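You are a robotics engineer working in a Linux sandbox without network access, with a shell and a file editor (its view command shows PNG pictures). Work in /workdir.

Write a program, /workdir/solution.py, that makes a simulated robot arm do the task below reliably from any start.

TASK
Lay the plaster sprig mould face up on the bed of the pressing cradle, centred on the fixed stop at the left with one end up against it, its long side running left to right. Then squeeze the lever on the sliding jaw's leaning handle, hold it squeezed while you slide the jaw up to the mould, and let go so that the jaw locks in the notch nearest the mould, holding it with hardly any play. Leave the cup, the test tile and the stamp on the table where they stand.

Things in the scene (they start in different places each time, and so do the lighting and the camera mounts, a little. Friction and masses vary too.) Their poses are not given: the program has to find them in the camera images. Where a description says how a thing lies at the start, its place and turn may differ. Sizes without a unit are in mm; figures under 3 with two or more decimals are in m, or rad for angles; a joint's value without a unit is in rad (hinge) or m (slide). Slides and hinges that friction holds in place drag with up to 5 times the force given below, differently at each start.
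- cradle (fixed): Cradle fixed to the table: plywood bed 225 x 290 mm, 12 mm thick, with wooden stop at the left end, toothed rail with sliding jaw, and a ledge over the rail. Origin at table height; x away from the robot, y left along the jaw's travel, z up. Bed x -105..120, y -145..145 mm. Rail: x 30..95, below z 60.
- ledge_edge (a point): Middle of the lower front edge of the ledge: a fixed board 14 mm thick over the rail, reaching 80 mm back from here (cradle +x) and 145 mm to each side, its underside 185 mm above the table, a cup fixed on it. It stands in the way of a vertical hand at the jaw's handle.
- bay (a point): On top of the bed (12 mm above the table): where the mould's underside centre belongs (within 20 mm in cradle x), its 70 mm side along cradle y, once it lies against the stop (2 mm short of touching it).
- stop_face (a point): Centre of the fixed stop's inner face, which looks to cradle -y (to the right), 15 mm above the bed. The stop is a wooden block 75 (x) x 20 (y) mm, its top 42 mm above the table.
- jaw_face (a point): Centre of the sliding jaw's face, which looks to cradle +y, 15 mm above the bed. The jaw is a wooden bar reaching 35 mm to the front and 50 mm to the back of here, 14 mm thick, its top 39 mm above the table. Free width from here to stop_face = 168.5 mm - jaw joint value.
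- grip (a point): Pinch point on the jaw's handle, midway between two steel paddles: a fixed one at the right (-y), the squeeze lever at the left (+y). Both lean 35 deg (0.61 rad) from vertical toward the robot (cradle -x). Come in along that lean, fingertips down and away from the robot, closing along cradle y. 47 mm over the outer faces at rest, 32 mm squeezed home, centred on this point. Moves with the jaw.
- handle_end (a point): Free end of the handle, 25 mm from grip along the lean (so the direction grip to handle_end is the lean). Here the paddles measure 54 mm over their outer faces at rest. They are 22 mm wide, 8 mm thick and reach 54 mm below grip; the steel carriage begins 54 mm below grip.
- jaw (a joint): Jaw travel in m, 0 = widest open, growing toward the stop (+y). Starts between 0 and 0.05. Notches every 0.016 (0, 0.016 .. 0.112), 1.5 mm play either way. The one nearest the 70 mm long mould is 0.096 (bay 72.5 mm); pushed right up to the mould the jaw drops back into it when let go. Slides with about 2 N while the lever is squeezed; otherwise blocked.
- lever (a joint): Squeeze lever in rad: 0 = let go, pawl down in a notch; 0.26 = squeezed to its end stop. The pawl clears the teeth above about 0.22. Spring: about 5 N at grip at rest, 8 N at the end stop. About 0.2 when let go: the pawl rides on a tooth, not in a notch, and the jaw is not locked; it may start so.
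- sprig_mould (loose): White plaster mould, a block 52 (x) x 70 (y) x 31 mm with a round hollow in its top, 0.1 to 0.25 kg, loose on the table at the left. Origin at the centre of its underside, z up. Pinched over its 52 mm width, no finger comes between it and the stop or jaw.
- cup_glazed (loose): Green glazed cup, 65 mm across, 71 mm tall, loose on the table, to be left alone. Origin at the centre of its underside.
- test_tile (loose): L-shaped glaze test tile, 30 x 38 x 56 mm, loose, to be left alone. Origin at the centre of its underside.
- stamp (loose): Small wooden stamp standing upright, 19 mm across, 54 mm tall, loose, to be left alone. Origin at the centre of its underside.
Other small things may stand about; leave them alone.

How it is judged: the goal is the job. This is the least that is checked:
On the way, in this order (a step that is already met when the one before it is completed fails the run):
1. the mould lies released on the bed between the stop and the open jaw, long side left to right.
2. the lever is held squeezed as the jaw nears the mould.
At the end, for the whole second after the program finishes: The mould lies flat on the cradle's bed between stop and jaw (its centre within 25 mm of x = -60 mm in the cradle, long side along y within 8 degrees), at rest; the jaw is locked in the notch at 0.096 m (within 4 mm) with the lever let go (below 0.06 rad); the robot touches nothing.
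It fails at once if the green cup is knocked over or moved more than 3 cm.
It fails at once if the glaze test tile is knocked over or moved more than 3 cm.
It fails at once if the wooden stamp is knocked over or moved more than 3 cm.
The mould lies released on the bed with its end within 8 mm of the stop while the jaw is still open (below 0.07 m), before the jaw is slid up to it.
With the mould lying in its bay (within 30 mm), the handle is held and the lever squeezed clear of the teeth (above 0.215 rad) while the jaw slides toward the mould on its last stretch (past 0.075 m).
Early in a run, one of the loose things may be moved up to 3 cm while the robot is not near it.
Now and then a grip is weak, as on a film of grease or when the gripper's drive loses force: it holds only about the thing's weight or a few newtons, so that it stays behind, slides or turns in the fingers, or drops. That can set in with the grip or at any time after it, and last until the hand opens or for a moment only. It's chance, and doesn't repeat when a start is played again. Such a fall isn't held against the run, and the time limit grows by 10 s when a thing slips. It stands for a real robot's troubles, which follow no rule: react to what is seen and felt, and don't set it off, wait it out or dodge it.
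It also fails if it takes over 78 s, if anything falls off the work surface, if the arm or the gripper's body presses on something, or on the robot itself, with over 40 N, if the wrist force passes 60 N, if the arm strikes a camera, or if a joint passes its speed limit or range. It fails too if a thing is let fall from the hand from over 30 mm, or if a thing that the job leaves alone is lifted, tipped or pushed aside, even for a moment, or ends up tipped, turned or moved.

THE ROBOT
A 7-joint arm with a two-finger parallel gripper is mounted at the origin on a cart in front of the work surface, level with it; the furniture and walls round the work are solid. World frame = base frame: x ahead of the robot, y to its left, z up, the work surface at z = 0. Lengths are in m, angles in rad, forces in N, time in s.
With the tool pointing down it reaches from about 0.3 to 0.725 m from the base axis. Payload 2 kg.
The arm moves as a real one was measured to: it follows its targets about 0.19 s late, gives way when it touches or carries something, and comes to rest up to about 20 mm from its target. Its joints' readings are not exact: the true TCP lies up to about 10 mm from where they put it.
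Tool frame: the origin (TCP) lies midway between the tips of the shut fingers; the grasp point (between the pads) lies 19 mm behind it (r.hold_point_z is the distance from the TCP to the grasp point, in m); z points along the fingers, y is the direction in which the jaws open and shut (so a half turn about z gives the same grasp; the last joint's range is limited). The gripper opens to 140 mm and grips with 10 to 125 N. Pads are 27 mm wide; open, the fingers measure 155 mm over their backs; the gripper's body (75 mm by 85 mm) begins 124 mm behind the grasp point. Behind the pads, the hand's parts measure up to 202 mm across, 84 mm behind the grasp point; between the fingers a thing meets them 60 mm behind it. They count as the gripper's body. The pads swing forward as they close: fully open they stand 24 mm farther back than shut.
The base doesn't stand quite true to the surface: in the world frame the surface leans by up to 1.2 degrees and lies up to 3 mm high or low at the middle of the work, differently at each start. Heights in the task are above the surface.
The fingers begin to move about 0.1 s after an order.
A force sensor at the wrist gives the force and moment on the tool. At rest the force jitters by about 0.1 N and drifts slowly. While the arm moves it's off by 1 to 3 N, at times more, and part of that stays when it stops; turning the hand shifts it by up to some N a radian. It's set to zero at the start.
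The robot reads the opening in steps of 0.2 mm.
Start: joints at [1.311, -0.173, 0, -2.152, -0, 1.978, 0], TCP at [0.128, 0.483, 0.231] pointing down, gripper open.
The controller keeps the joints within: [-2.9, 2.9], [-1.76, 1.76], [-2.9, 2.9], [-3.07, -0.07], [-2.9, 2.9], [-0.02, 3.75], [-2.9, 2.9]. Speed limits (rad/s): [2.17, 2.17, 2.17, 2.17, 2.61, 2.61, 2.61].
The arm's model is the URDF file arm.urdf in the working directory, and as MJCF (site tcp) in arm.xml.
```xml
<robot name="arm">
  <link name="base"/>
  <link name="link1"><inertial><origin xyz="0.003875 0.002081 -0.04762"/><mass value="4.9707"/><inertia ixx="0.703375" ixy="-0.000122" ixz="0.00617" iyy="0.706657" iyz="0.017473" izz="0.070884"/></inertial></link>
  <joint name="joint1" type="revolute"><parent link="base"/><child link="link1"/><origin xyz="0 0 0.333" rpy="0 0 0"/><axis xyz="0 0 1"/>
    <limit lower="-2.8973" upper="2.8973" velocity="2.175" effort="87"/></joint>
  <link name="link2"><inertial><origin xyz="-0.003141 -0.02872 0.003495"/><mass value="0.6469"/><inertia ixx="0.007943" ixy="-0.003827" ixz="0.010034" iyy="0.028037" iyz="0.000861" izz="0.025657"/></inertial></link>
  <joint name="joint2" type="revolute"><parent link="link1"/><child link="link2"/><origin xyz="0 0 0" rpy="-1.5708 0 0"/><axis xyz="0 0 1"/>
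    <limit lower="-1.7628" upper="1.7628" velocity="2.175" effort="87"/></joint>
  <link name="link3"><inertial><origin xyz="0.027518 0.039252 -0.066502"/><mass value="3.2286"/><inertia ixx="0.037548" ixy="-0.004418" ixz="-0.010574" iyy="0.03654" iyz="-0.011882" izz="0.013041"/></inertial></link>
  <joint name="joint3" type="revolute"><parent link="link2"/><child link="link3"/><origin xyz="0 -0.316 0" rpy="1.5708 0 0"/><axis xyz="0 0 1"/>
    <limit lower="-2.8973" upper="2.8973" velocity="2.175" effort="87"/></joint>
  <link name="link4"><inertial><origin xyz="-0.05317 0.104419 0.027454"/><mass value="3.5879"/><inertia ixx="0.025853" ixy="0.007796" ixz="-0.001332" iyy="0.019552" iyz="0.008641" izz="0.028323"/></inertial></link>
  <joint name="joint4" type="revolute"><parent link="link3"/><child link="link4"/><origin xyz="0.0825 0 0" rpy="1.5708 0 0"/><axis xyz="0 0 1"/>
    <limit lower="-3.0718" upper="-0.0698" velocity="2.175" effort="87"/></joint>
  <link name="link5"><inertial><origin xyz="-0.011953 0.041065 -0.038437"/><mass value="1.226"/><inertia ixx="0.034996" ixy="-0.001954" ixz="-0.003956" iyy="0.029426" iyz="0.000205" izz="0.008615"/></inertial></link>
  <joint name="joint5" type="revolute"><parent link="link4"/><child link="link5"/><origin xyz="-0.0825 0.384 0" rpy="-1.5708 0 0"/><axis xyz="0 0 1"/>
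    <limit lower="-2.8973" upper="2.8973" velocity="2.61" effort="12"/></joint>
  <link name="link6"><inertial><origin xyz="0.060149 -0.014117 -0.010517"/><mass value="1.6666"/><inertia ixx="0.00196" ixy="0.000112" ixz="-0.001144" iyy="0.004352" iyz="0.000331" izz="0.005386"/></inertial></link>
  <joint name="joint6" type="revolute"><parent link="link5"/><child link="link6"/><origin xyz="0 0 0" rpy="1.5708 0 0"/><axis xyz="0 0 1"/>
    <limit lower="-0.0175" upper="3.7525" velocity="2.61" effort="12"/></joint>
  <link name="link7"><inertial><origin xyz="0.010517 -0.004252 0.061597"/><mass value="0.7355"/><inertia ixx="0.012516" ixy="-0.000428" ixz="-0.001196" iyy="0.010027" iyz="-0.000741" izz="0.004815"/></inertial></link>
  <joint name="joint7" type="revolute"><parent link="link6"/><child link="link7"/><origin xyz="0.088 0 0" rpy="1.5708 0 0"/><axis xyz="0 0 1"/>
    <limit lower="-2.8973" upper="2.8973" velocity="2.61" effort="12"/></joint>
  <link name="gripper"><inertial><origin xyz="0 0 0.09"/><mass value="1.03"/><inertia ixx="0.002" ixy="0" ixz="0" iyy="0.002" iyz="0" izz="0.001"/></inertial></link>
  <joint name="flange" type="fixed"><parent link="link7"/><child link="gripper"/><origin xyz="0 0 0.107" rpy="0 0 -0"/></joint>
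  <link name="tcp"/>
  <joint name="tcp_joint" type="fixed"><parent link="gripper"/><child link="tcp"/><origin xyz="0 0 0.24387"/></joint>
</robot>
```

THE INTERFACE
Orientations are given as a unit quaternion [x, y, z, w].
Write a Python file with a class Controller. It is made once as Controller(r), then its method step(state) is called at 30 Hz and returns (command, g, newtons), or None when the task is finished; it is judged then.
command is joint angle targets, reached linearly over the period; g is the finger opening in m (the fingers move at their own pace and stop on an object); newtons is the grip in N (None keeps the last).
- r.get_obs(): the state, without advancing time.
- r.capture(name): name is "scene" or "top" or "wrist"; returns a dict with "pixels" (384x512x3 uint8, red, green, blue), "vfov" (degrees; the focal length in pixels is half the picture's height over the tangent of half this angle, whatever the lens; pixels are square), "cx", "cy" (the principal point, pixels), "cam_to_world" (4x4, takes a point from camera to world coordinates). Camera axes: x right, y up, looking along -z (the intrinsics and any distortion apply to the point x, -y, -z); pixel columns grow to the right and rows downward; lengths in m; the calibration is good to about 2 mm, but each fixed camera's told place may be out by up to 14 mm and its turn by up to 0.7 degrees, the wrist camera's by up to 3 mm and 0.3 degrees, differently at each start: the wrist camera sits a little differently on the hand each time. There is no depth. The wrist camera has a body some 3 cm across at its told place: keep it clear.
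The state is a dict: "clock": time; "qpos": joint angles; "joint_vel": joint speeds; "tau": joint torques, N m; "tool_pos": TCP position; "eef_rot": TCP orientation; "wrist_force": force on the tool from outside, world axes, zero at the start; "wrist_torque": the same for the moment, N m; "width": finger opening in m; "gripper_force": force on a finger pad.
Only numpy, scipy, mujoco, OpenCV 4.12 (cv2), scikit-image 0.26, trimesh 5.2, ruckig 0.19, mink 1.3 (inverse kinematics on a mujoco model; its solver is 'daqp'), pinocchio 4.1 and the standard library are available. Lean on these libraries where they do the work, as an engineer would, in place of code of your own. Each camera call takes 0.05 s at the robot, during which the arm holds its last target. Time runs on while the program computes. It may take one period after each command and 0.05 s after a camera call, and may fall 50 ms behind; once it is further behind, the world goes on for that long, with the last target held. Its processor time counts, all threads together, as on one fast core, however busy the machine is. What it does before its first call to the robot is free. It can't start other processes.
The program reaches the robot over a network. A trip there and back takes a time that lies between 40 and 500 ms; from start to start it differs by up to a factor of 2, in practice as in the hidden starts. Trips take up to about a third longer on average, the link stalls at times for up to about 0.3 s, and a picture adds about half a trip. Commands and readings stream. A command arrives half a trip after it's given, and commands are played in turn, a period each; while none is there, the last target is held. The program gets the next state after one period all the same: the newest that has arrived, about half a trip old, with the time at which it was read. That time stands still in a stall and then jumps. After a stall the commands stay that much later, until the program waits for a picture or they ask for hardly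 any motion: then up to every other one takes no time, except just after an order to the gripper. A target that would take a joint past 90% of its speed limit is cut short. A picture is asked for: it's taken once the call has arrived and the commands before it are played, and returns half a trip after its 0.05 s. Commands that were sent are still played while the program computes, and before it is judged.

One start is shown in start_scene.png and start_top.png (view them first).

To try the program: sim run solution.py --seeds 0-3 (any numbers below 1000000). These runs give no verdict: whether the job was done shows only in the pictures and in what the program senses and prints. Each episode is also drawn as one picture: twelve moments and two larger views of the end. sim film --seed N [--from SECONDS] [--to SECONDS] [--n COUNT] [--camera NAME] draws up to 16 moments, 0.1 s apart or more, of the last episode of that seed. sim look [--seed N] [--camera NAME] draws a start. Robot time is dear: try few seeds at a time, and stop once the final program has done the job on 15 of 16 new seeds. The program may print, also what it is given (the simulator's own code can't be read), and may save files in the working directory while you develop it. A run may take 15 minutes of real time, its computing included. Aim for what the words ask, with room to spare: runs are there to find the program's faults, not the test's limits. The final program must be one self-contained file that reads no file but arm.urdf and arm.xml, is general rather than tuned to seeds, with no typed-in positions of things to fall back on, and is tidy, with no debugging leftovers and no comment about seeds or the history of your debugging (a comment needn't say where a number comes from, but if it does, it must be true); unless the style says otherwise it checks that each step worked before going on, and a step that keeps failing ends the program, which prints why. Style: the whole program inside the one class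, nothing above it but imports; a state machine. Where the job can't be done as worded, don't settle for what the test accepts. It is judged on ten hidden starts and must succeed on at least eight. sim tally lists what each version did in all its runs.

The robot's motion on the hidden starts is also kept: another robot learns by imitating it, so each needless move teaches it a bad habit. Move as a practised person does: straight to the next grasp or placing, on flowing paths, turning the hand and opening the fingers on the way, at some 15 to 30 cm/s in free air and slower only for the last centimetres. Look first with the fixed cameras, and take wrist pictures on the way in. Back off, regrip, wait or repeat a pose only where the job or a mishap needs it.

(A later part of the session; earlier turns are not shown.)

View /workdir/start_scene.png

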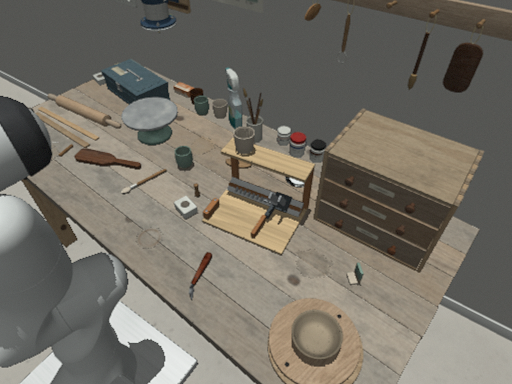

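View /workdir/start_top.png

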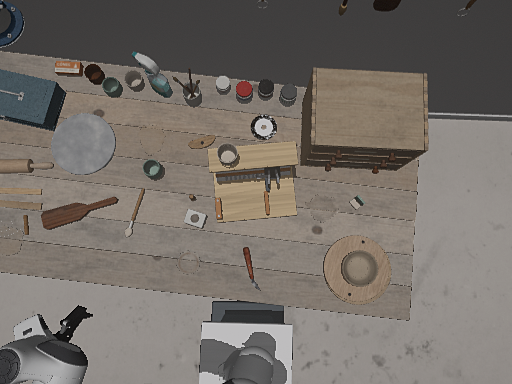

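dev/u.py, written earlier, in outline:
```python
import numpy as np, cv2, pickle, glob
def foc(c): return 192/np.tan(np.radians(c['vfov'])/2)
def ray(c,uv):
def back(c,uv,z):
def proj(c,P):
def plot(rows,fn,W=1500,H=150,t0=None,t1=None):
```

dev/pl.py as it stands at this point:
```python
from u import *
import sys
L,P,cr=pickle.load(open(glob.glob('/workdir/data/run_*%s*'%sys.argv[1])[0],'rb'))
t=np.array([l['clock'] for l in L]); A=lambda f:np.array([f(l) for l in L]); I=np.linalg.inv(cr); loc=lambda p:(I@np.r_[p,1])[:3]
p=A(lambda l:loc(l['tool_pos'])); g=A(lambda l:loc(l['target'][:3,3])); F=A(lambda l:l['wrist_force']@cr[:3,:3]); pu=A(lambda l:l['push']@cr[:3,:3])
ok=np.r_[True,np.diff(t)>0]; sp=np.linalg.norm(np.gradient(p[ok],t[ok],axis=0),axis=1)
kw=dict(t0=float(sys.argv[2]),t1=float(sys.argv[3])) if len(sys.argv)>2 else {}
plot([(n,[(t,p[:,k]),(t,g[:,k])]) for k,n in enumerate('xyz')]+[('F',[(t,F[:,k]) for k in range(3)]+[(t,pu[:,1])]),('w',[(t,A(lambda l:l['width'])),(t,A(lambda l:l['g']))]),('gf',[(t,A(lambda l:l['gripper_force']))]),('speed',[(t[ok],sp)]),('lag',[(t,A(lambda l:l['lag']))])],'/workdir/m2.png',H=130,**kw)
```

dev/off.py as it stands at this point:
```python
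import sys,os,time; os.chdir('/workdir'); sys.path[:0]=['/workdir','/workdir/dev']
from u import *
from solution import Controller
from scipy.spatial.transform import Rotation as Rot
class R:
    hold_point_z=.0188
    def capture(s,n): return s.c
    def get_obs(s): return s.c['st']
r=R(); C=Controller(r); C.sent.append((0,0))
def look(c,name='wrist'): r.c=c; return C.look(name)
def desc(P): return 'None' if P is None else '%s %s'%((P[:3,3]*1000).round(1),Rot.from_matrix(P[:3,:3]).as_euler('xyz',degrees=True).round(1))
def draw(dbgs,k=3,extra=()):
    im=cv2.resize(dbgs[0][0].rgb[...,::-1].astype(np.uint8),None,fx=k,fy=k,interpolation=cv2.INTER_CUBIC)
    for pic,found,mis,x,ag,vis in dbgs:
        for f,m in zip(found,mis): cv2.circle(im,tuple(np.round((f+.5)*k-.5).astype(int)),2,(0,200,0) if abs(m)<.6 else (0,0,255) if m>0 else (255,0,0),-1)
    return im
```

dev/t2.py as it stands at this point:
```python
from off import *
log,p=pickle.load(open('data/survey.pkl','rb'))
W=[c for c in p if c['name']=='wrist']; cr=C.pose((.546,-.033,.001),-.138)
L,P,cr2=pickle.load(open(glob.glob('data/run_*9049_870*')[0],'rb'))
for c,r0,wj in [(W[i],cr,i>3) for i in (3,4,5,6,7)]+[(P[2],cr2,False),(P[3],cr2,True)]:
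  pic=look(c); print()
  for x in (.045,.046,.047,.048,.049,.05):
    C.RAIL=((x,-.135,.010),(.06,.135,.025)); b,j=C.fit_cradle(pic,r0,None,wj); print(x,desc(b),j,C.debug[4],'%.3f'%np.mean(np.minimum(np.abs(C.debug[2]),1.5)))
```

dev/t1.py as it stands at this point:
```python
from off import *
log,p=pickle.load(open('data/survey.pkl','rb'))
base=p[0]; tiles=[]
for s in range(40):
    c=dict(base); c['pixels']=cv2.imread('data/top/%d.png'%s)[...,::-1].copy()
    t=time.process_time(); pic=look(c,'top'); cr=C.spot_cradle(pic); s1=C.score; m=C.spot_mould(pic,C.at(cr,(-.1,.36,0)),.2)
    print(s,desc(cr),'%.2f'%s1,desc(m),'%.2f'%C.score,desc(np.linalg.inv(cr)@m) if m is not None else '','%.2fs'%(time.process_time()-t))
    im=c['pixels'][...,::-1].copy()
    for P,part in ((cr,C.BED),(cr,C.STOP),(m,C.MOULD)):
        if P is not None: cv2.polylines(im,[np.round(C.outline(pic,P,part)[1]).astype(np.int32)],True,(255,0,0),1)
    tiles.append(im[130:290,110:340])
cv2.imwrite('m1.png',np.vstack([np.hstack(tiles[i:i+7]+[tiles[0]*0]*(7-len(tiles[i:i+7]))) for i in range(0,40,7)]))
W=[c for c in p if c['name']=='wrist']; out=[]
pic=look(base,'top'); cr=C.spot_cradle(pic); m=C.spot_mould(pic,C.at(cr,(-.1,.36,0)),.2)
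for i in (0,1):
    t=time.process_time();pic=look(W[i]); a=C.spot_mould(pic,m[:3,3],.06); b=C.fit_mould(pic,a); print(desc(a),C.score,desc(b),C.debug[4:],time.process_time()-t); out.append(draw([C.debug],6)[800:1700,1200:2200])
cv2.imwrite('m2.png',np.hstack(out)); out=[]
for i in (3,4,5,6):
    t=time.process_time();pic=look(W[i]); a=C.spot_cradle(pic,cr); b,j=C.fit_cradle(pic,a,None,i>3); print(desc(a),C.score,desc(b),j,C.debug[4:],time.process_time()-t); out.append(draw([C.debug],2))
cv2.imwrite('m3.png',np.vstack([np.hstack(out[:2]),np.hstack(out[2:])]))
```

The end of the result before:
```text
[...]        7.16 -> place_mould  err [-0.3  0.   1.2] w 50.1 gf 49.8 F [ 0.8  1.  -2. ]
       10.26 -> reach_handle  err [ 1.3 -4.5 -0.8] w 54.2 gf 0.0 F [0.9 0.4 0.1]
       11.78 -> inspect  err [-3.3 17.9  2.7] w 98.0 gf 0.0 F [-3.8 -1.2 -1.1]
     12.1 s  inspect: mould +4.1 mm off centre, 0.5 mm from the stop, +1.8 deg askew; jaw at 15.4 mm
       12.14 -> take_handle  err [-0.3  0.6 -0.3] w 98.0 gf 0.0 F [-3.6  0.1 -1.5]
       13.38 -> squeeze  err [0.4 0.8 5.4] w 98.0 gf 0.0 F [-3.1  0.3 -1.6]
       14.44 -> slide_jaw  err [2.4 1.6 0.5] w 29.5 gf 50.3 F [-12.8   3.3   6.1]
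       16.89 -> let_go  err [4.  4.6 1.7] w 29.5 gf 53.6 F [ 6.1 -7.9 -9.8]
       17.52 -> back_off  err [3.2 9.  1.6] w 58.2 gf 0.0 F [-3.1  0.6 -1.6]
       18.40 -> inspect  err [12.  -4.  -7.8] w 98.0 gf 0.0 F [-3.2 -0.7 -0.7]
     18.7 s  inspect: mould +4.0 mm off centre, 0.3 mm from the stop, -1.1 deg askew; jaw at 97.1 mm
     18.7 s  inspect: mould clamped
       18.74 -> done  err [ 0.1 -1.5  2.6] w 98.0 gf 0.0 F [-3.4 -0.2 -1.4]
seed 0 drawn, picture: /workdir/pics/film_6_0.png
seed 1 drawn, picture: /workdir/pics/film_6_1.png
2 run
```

```bash
cd /workdir/dev; python -c "
from u import *
for n in ('9367_959','9366_520'):
  L,P,cr=pickle.load(open(glob.glob('/workdir/data/run_*%s*'%n)[0],'rb'))
  for st in ('squeeze','let_go'):
    print(st,[(round(l['width']*1000,1),round(l['gripper_force'],1)) for l in L if l['state']==st and .031<l['width']<.085][:22])
"; python rp.py 9367_959 9366_520; python pl.py 9366_520
```

View /workdir/m1.png

View /workdir/m2.png

View /workdir/pics/film_6_1.png

```text
squeeze [(82.7, 0.0), (78.5, 0.0), (74.2, 0.0), (73.1, 0.0), (67.1, 0.0), (63.0, 0.0), (58.5, 0.0), (54.6, 0.0), (50.7, 0.0), (46.6, 0.0), (43.2, 3.0), (39.3, 3.0), (35.3, 8.0), (34.8, 5.4), (31.4, 12.5), (81.3, 0.0), (77.4, 0.0), (72.0, 2.9), (68.1, 2.8), (66.8, 1.1), (66.8, 1.1), (64.0, 2.9)]
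let_go [(35.9, 2.3), (41.9, 2.0), (41.9, 2.0), (32.4, 3.7), (39.8, 2.0), (48.1, 0.0), (50.3, 0.0), (39.8, 2.0), (48.2, 0.0), (31.0, 29.5), (35.9, 2.3), (42.1, 1.9), (50.3, 0.0), (31.0, 29.5), (35.9, 2.3), (35.9, 2.3), (42.1, 1.9), (50.3, 0.0)]
squeeze [(84.0, 0.0), (80.0, 2.8), (78.7, 2.3), (75.2, 2.4), (70.7, 2.4), (66.8, 2.6), (60.0, 3.2), (57.6, 3.2), (53.5, 3.2), (49.7, 7.9), (46.6, 4.4), (41.7, 8.0), (37.8, 7.9), (33.7, 8.1), (31.2, 21.7)]
let_go [(39.6, 2.2), (43.8, 1.9), (52.0, 0.0)]
data/run_1799219367_959.pkl
   reach_mould prior [414.5 377.2   0. ] [ 0.  0. 39.] score 0.67 
   reach_mould mould [410.4 370.6   5.9] [-0.1 -0.2 40.7] score 0.67 [71 24] [np.int64(72), np.int64(24)] rms 0.31
      0.09s
   carry_mould held-exp [-1.2  2.1  0.7] [-1.  -0.   0.2] score 0.80 [40 24] [np.int64(42), np.int64(24)] rms 0.16
   carry_mould prior [540.4 -32.7   0. ] [ 0.  0. -9.] score 1.07 
   carry_mould cradle [548.9 -32.    7.2] [ 0.2 -0.  -7.2] score 1.07 [25 54 19] [np.int64(25), np.int64(54), np.int64(19)] rms 0.22
      0.16s
   inspect cradle j=0.03610006053111885 [545.3 -31.5   7.9] [ 0.1 -0.3 -7.4] score 1.22 [84 42 49 66] [np.int64(88), np.int64(42), np.int64(53), np.int64(68)] rms 0.35
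   inspect mould [-54.4  90.7  11.9] [-0.   0.   0.3] score 1.22 [81 24] [np.int64(88), np.int64(24)] rms 0.70
      0.15s
   inspect cradle j=0.0967008090775176 [546.5 -30.7   8.6] [-0.1 -0.4 -7.5] score 1.30 [85 42 49 43] [np.int64(87), np.int64(42), np.int64(53), np.int64(43)] rms 0.31
   inspect mould [-54.5  90.4  11.9] [-0.   0.   0.2] score 1.30 [70 24] [np.int64(88), np.int64(24)] rms 0.73
      0.16s
data/run_1799219366_520.pkl
   reach_mould prior [506.9 262.6   0. ] [  0.   0. 129.] score 1.10 
   reach_mould mould [527.9 237.9  -1.5] [  0.1   0.  131.5] score 1.10 [65 17] [np.int64(68), np.int64(24)] rms 0.33
      0.10s
   carry_mould held-exp [-1.3 -0.1  0.8] [1.8 0.  0.2] score 0.86 [54 24] [np.int64(62), np.int64(24)] rms 0.30
   carry_mould prior [580.  -12.1   0. ] [0. 0. 8.] score 1.13 
   carry_mould cradle [583.5 -14.2   2.6] [0.  0.1 8.5] score 1.13 [24 42 17] [np.int64(24), np.int64(54), np.int64(17)] rms 0.21
      0.17s
   inspect cradle j=0.015398240574397155 [577.1 -18.3   4.7] [-0.3  0.3  8.3] score 1.24 [76 42 47 54] [np.int64(88), np.int64(42), np.int64(53), np.int64(68)] rms 0.49
   inspect mould [-53.4  90.5  11.9] [-0.   0.   1.8] score 1.24 [72 24] [np.int64(88), np.int64(24)] rms 0.82
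      0.17s
   inspect cradle j=0.09712511465503056 [578.1 -17.5   5.6] [-0.6  0.6  8.2] score 1.38 [71 42 47 40] [np.int64(88), np.int64(42), np.int64(53), np.int64(42)] rms 0.29
   inspect mould [-53.5  90.7  11.9] [-0.   0.  -1.1] score 1.38 [56 23] [np.int64(88), np.int64(24)] rms 0.98
      0.16s
```

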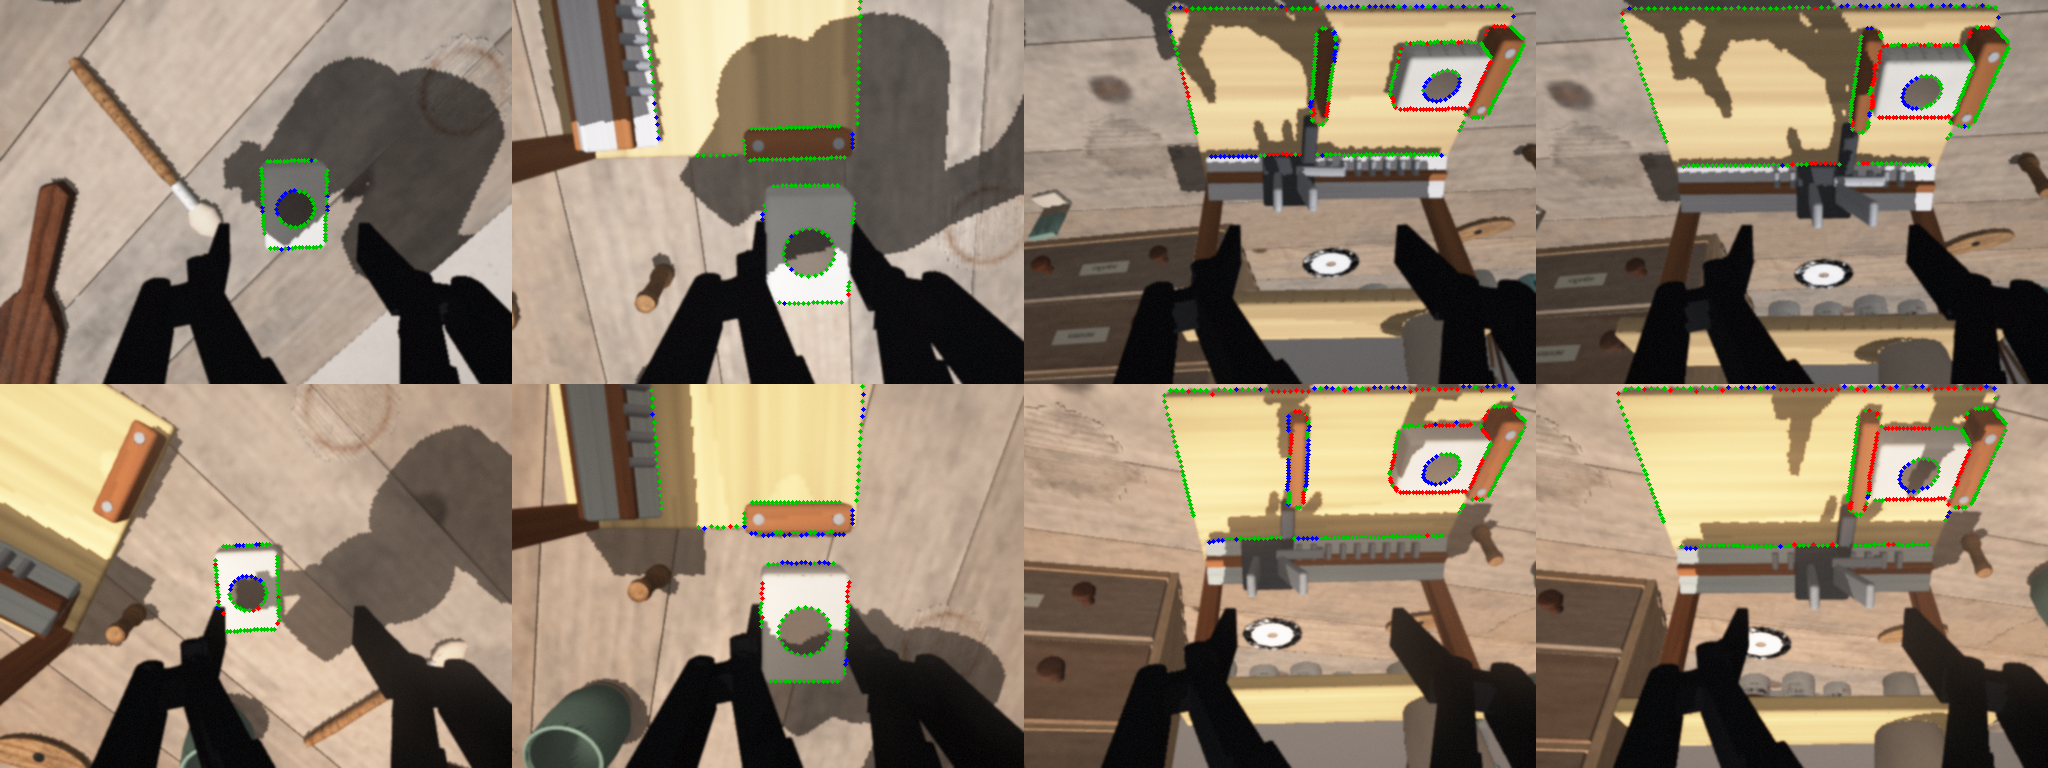

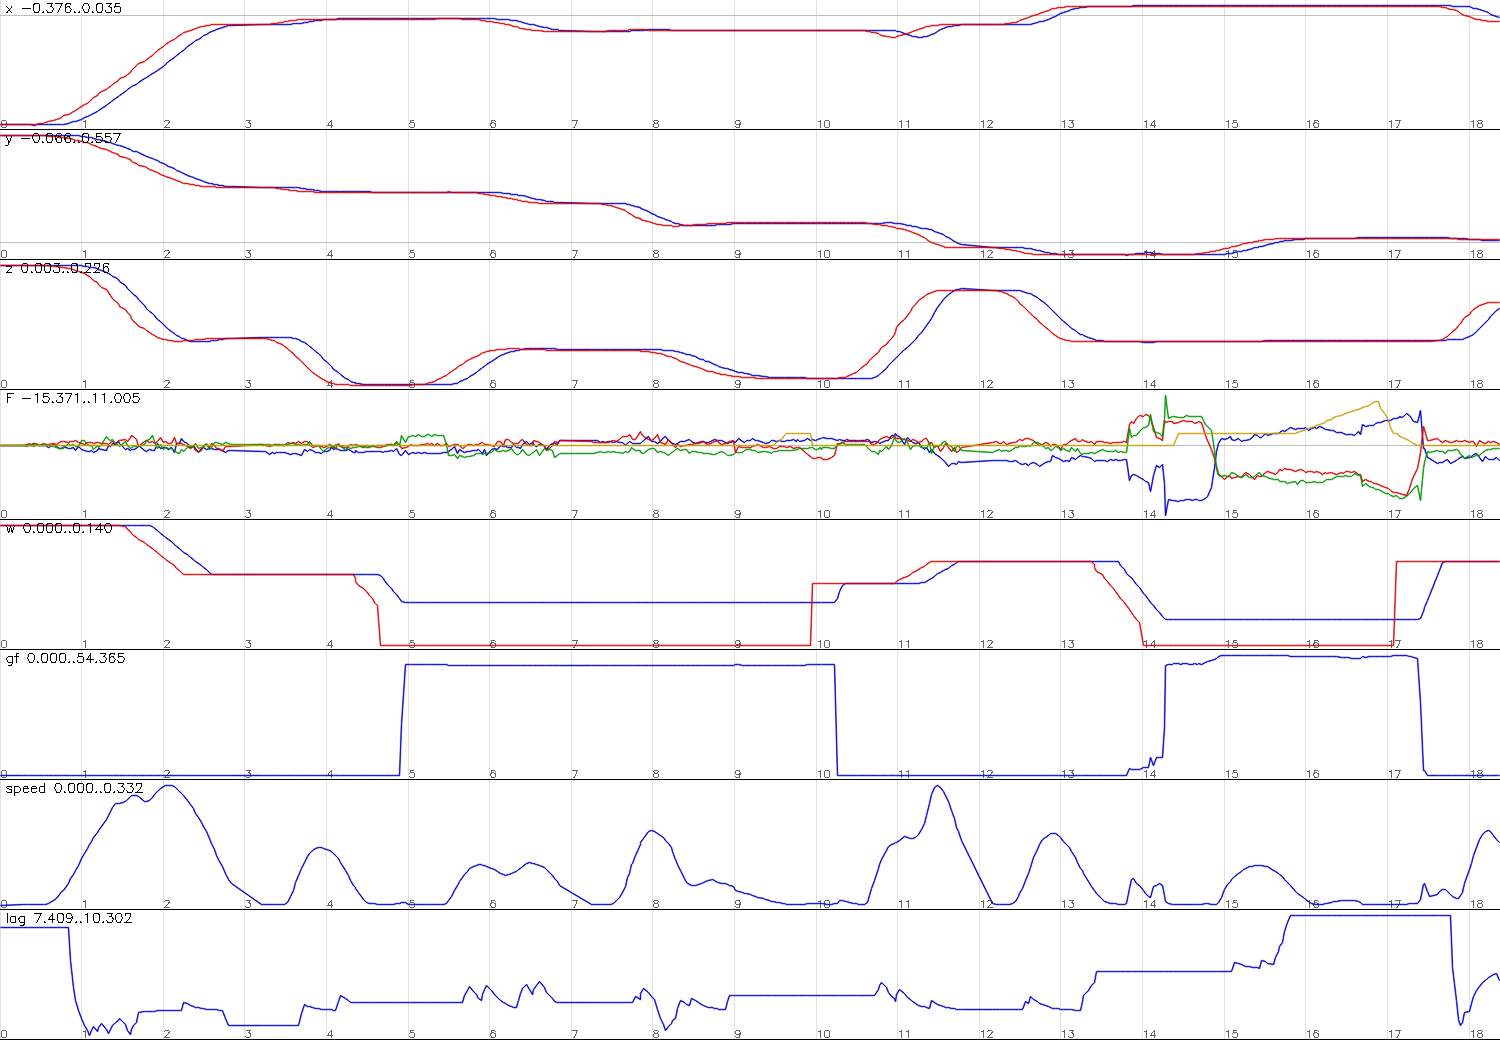

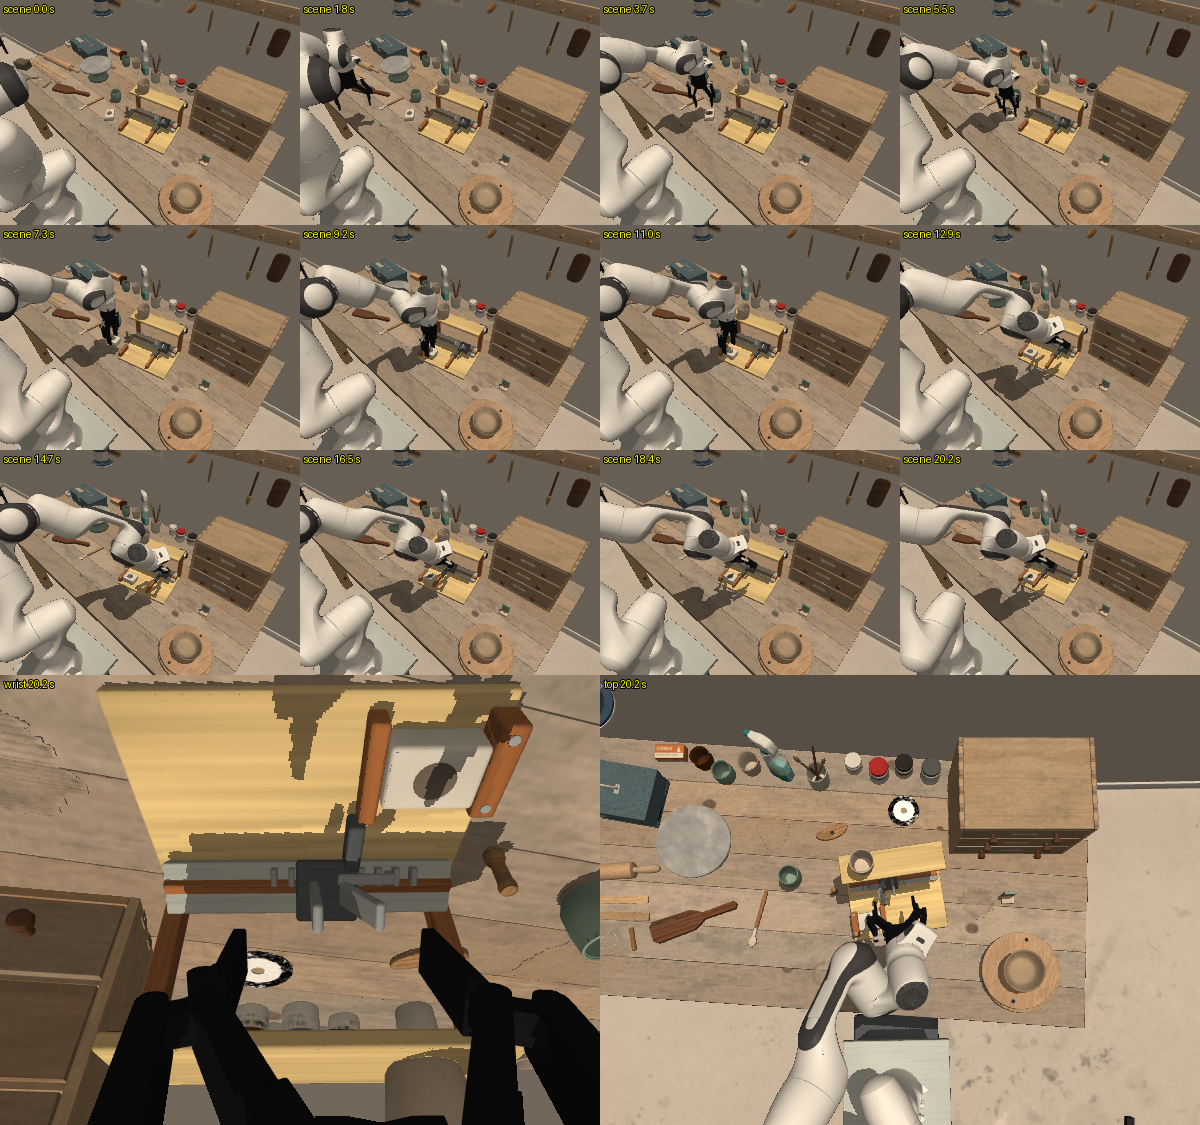

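```bash
cd /workdir; for s in $(seq 40 159); do f=$(sim look --seed $s --camera top | awk '{print $2}'); mv $f data/top/$s.png; done
cat > dev/t3.py <<'E'
from off import *
log,p=pickle.load(open('data/survey.pkl','rb')); base=p[0]; rows=[]
for s in range(160):
    c=dict(base); c['pixels']=cv2.imread('data/top/%d.png'%s)[...,::-1].copy()
    pic=look(c,'top'); cr=C.spot_cradle(pic); s1=C.score; m=C.spot_mould(pic,C.at(cr,(-.1,.36,0)),.22); s2=C.score
    disc=lambda r:(lambda x,y:(np.hypot(x,y)<r)/(np.hypot(x,y)<r).sum()-((np.hypot(x,y)>r)&(np.hypot(x,y)<r+.012))/((np.hypot(x,y)>r)&(np.hypot(x,y)<r+.012)).sum())
    cup,_=C.match(pic,[(-pic.maps['red'],.045,.05,disc(.034))],np.array([.63,.3,0]),.15,[0],.003)
    st,sc=C.match(pic,[(np.minimum(pic.maps['yellow'],.3)*(1-C.covered(pic,[(cr,C.BED),(cr,C.LEDGE)])),.03,.03,disc(.011))],np.array([.63,.2,0]),.11,[0],.002)
    I=np.linalg.inv(m); rows.append((s,s1,s2,*(I@cup)[:2,3],*(I@st)[:2,3],*(np.linalg.inv(cr)@m)[:2,3],*(np.linalg.inv(cr)@st)[:2,3],*(np.linalg.inv(cr)@cup)[:2,3]))
R=np.array(rows); print('min scores',R[:,1].min(),R[:,2].min())
for k,n in((3,'cup'),(5,'stamp')):
    d=np.hypot(R[:,k],R[:,k+1]); print(n,[(int(R[i,0]),int(d[i]*1000),(np.abs(R[i,k:k+2])*1000).astype(int).tolist()) for i in np.argsort(d)[:10]])
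print('mould in cradle',R[:,7:9].min(0),R[:,7:9].max(0),'stamp',np.percentile(R[:,9:11],[0,2,5,50,100],axis=0),'cup',np.percentile(R[:,11:13],[0,2,50,100],axis=0))
d=np.hypot(R[:,3],R[:,4]); d2=np.hypot(R[:,5],R[:,6]); ids=list(np.argsort(d)[:6])+list(np.argsort(d2)[:6])+list(np.argsort(R[:,9])[:3])+list(np.argsort(-R[:,7])[:3])
t=[cv2.resize(cv2.imread('data/top/%d.png'%i)[140:270,130:270],None,fx=2,fy=2) for i in ids]
for i,im in zip(ids,t): cv2.putText(im,str(i),(3,15),0,.6,(0,0,255),2)
cv2.imwrite('m1.png',np.vstack([np.hstack(t[i:i+6]) for i in (0,6,12)]))
E
cat > dev/t4.py <<'E'
from off import *
S=[]
for f in sorted(glob.glob('data/run_*'))[1:]:
    L,P,c2=pickle.load(open(f,'rb')); S+=P[1:5]
pics=[look(c) for c in S]
for h,r,hr in((.031,.0026,.0156),(.030,.0026,.0156),(.030,.004,.0156),(.030,.004,.015),(.030,.005,.015),(.031,.005,.015),(.029,.004,.015),(.030,.0035,.0153)):
    o=[]
    for c,pic in zip(S,pics):
        C.cradle,C.mould,C.in_hand=c['cradle'],c['mould'],c['in_hand']; C.ROUNDING=.0026
        if c['state']=='inspect': m=C.spot_mould(pic,C.at(C.cradle,C.BAY),.04); a,j=C.fit_cradle(pic,C.cradle,m,True)
        C.ROUNDING=r; C.HOLLOW_RADIUS=hr; ep=Controller.edge_points
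        C.edge_points=lambda p,po,part,sp: ep(C,p,po,(part[0],(.026,.035,h)),sp)
        if c['state']=='reach_mould': x=C.fit_mould(pic,C.spot_mould(pic,C.mould[:3,3],.06)); v=x[2,3]
        elif c['state']=='carry_mould': x=C.fit_held_mould(pic); v=(np.linalg.inv(pic.hand)@x)[2,3]
        else: x=C.fit_mould(pic,m,a); v=(np.linalg.inv(a)@x)[0,3]
        del C.edge_points
        o.append((np.mean(np.minimum(np.abs(C.debug[2]),1.5)),v*1000))
    o=np.array(o); print(h,r,hr,'%.3f'%o[:,0].mean(),o[:,0].round(2),o[:,1].round(1))
E
cd dev; python t3.py; python t4.py
```

View /workdir/m1.png

```text
min scores 0.8794972896575928 0.2856764793395996
cup [(16, 93, [91, 23]), (120, 96, [91, 31]), (48, 99, [96, 23]), (57, 106, [41, 97]), (159, 107, [98, 43]), (107, 108, [95, 51]), (136, 111, [84, 72]), (138, 111, [54, 97]), (98, 115, [68, 92]), (145, 117, [116, 20])]
stamp [(96, 0, [0, 0]), (156, 0, [0, 0]), (57, 0, [0, 0]), (115, 1, [1, 0]), (150, 1, [1, 1]), (78, 2, [1, 1]), (128, 69, [67, 18]), (98, 78, [78, 1]), (107, 80, [74, 30]), (61, 81, [67, 44])]
mould in cradle [-0.258  0.154] [0.048  0.5253] stamp [[-0.066  -0.0643]
 [-0.0392  0.1238]
 [-0.0046  0.1564]
 [ 0.0798  0.2246]
 [ 0.2225  0.3423]] cup [[-0.0523  0.2065]
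 [ 0.0062  0.214 ]
 [ 0.0977  0.3364]
 [ 0.2419  0.507 ]]
0.031 0.0026 0.0156 0.607 [0.46 0.48 0.84 0.92 0.38 0.26 0.75 0.76] [ -1.5   6.7 -53.4 -53.5   5.9   6.6 -54.4 -54.5]
0.03 0.0026 0.0156 0.539 [0.47 0.51 0.67 0.76 0.37 0.37 0.55 0.62] [ -0.8   5.9 -53.3 -53.4   6.7   5.2 -54.5 -54.4]
0.03 0.004 0.0156 0.488 [0.53 0.59 0.42 0.57 0.49 0.49 0.31 0.5 ] [ -0.6   5.6 -53.5 -53.5   7.2   3.1 -54.6 -54.4]
0.03 0.004 0.015 0.393 [0.49 0.56 0.29 0.5  0.41 0.27 0.2  0.42] [  0.1   3.2 -53.5 -53.7   8.6   2.8 -54.7 -54.5]
0.03 0.005 0.015 0.455 [0.51 0.55 0.35 0.48 0.44 0.29 0.4  0.62] [  0.5   3.  -53.6 -53.8   9.1   1.6 -54.8 -54.6]
0.031 0.005 0.015 0.395 [0.52 0.57 0.27 0.46 0.41 0.25 0.24 0.43] [ -0.3   3.4 -53.8 -54.    8.5   2.6 -54.9 -54.8]
0.029 0.004 0.015 0.459 [0.49 0.55 0.34 0.54 0.42 0.31 0.39 0.64] [  0.8   2.5 -53.3 -53.4   9.3   1.8 -54.5 -54.2]
0.03 0.0035 0.0153 0.422 [0.47 0.51 0.44 0.59 0.37 0.29 0.26 0.44] [ -0.5   4.6 -53.5 -53.6   7.6   3.9 -54.6 -54.5]
```

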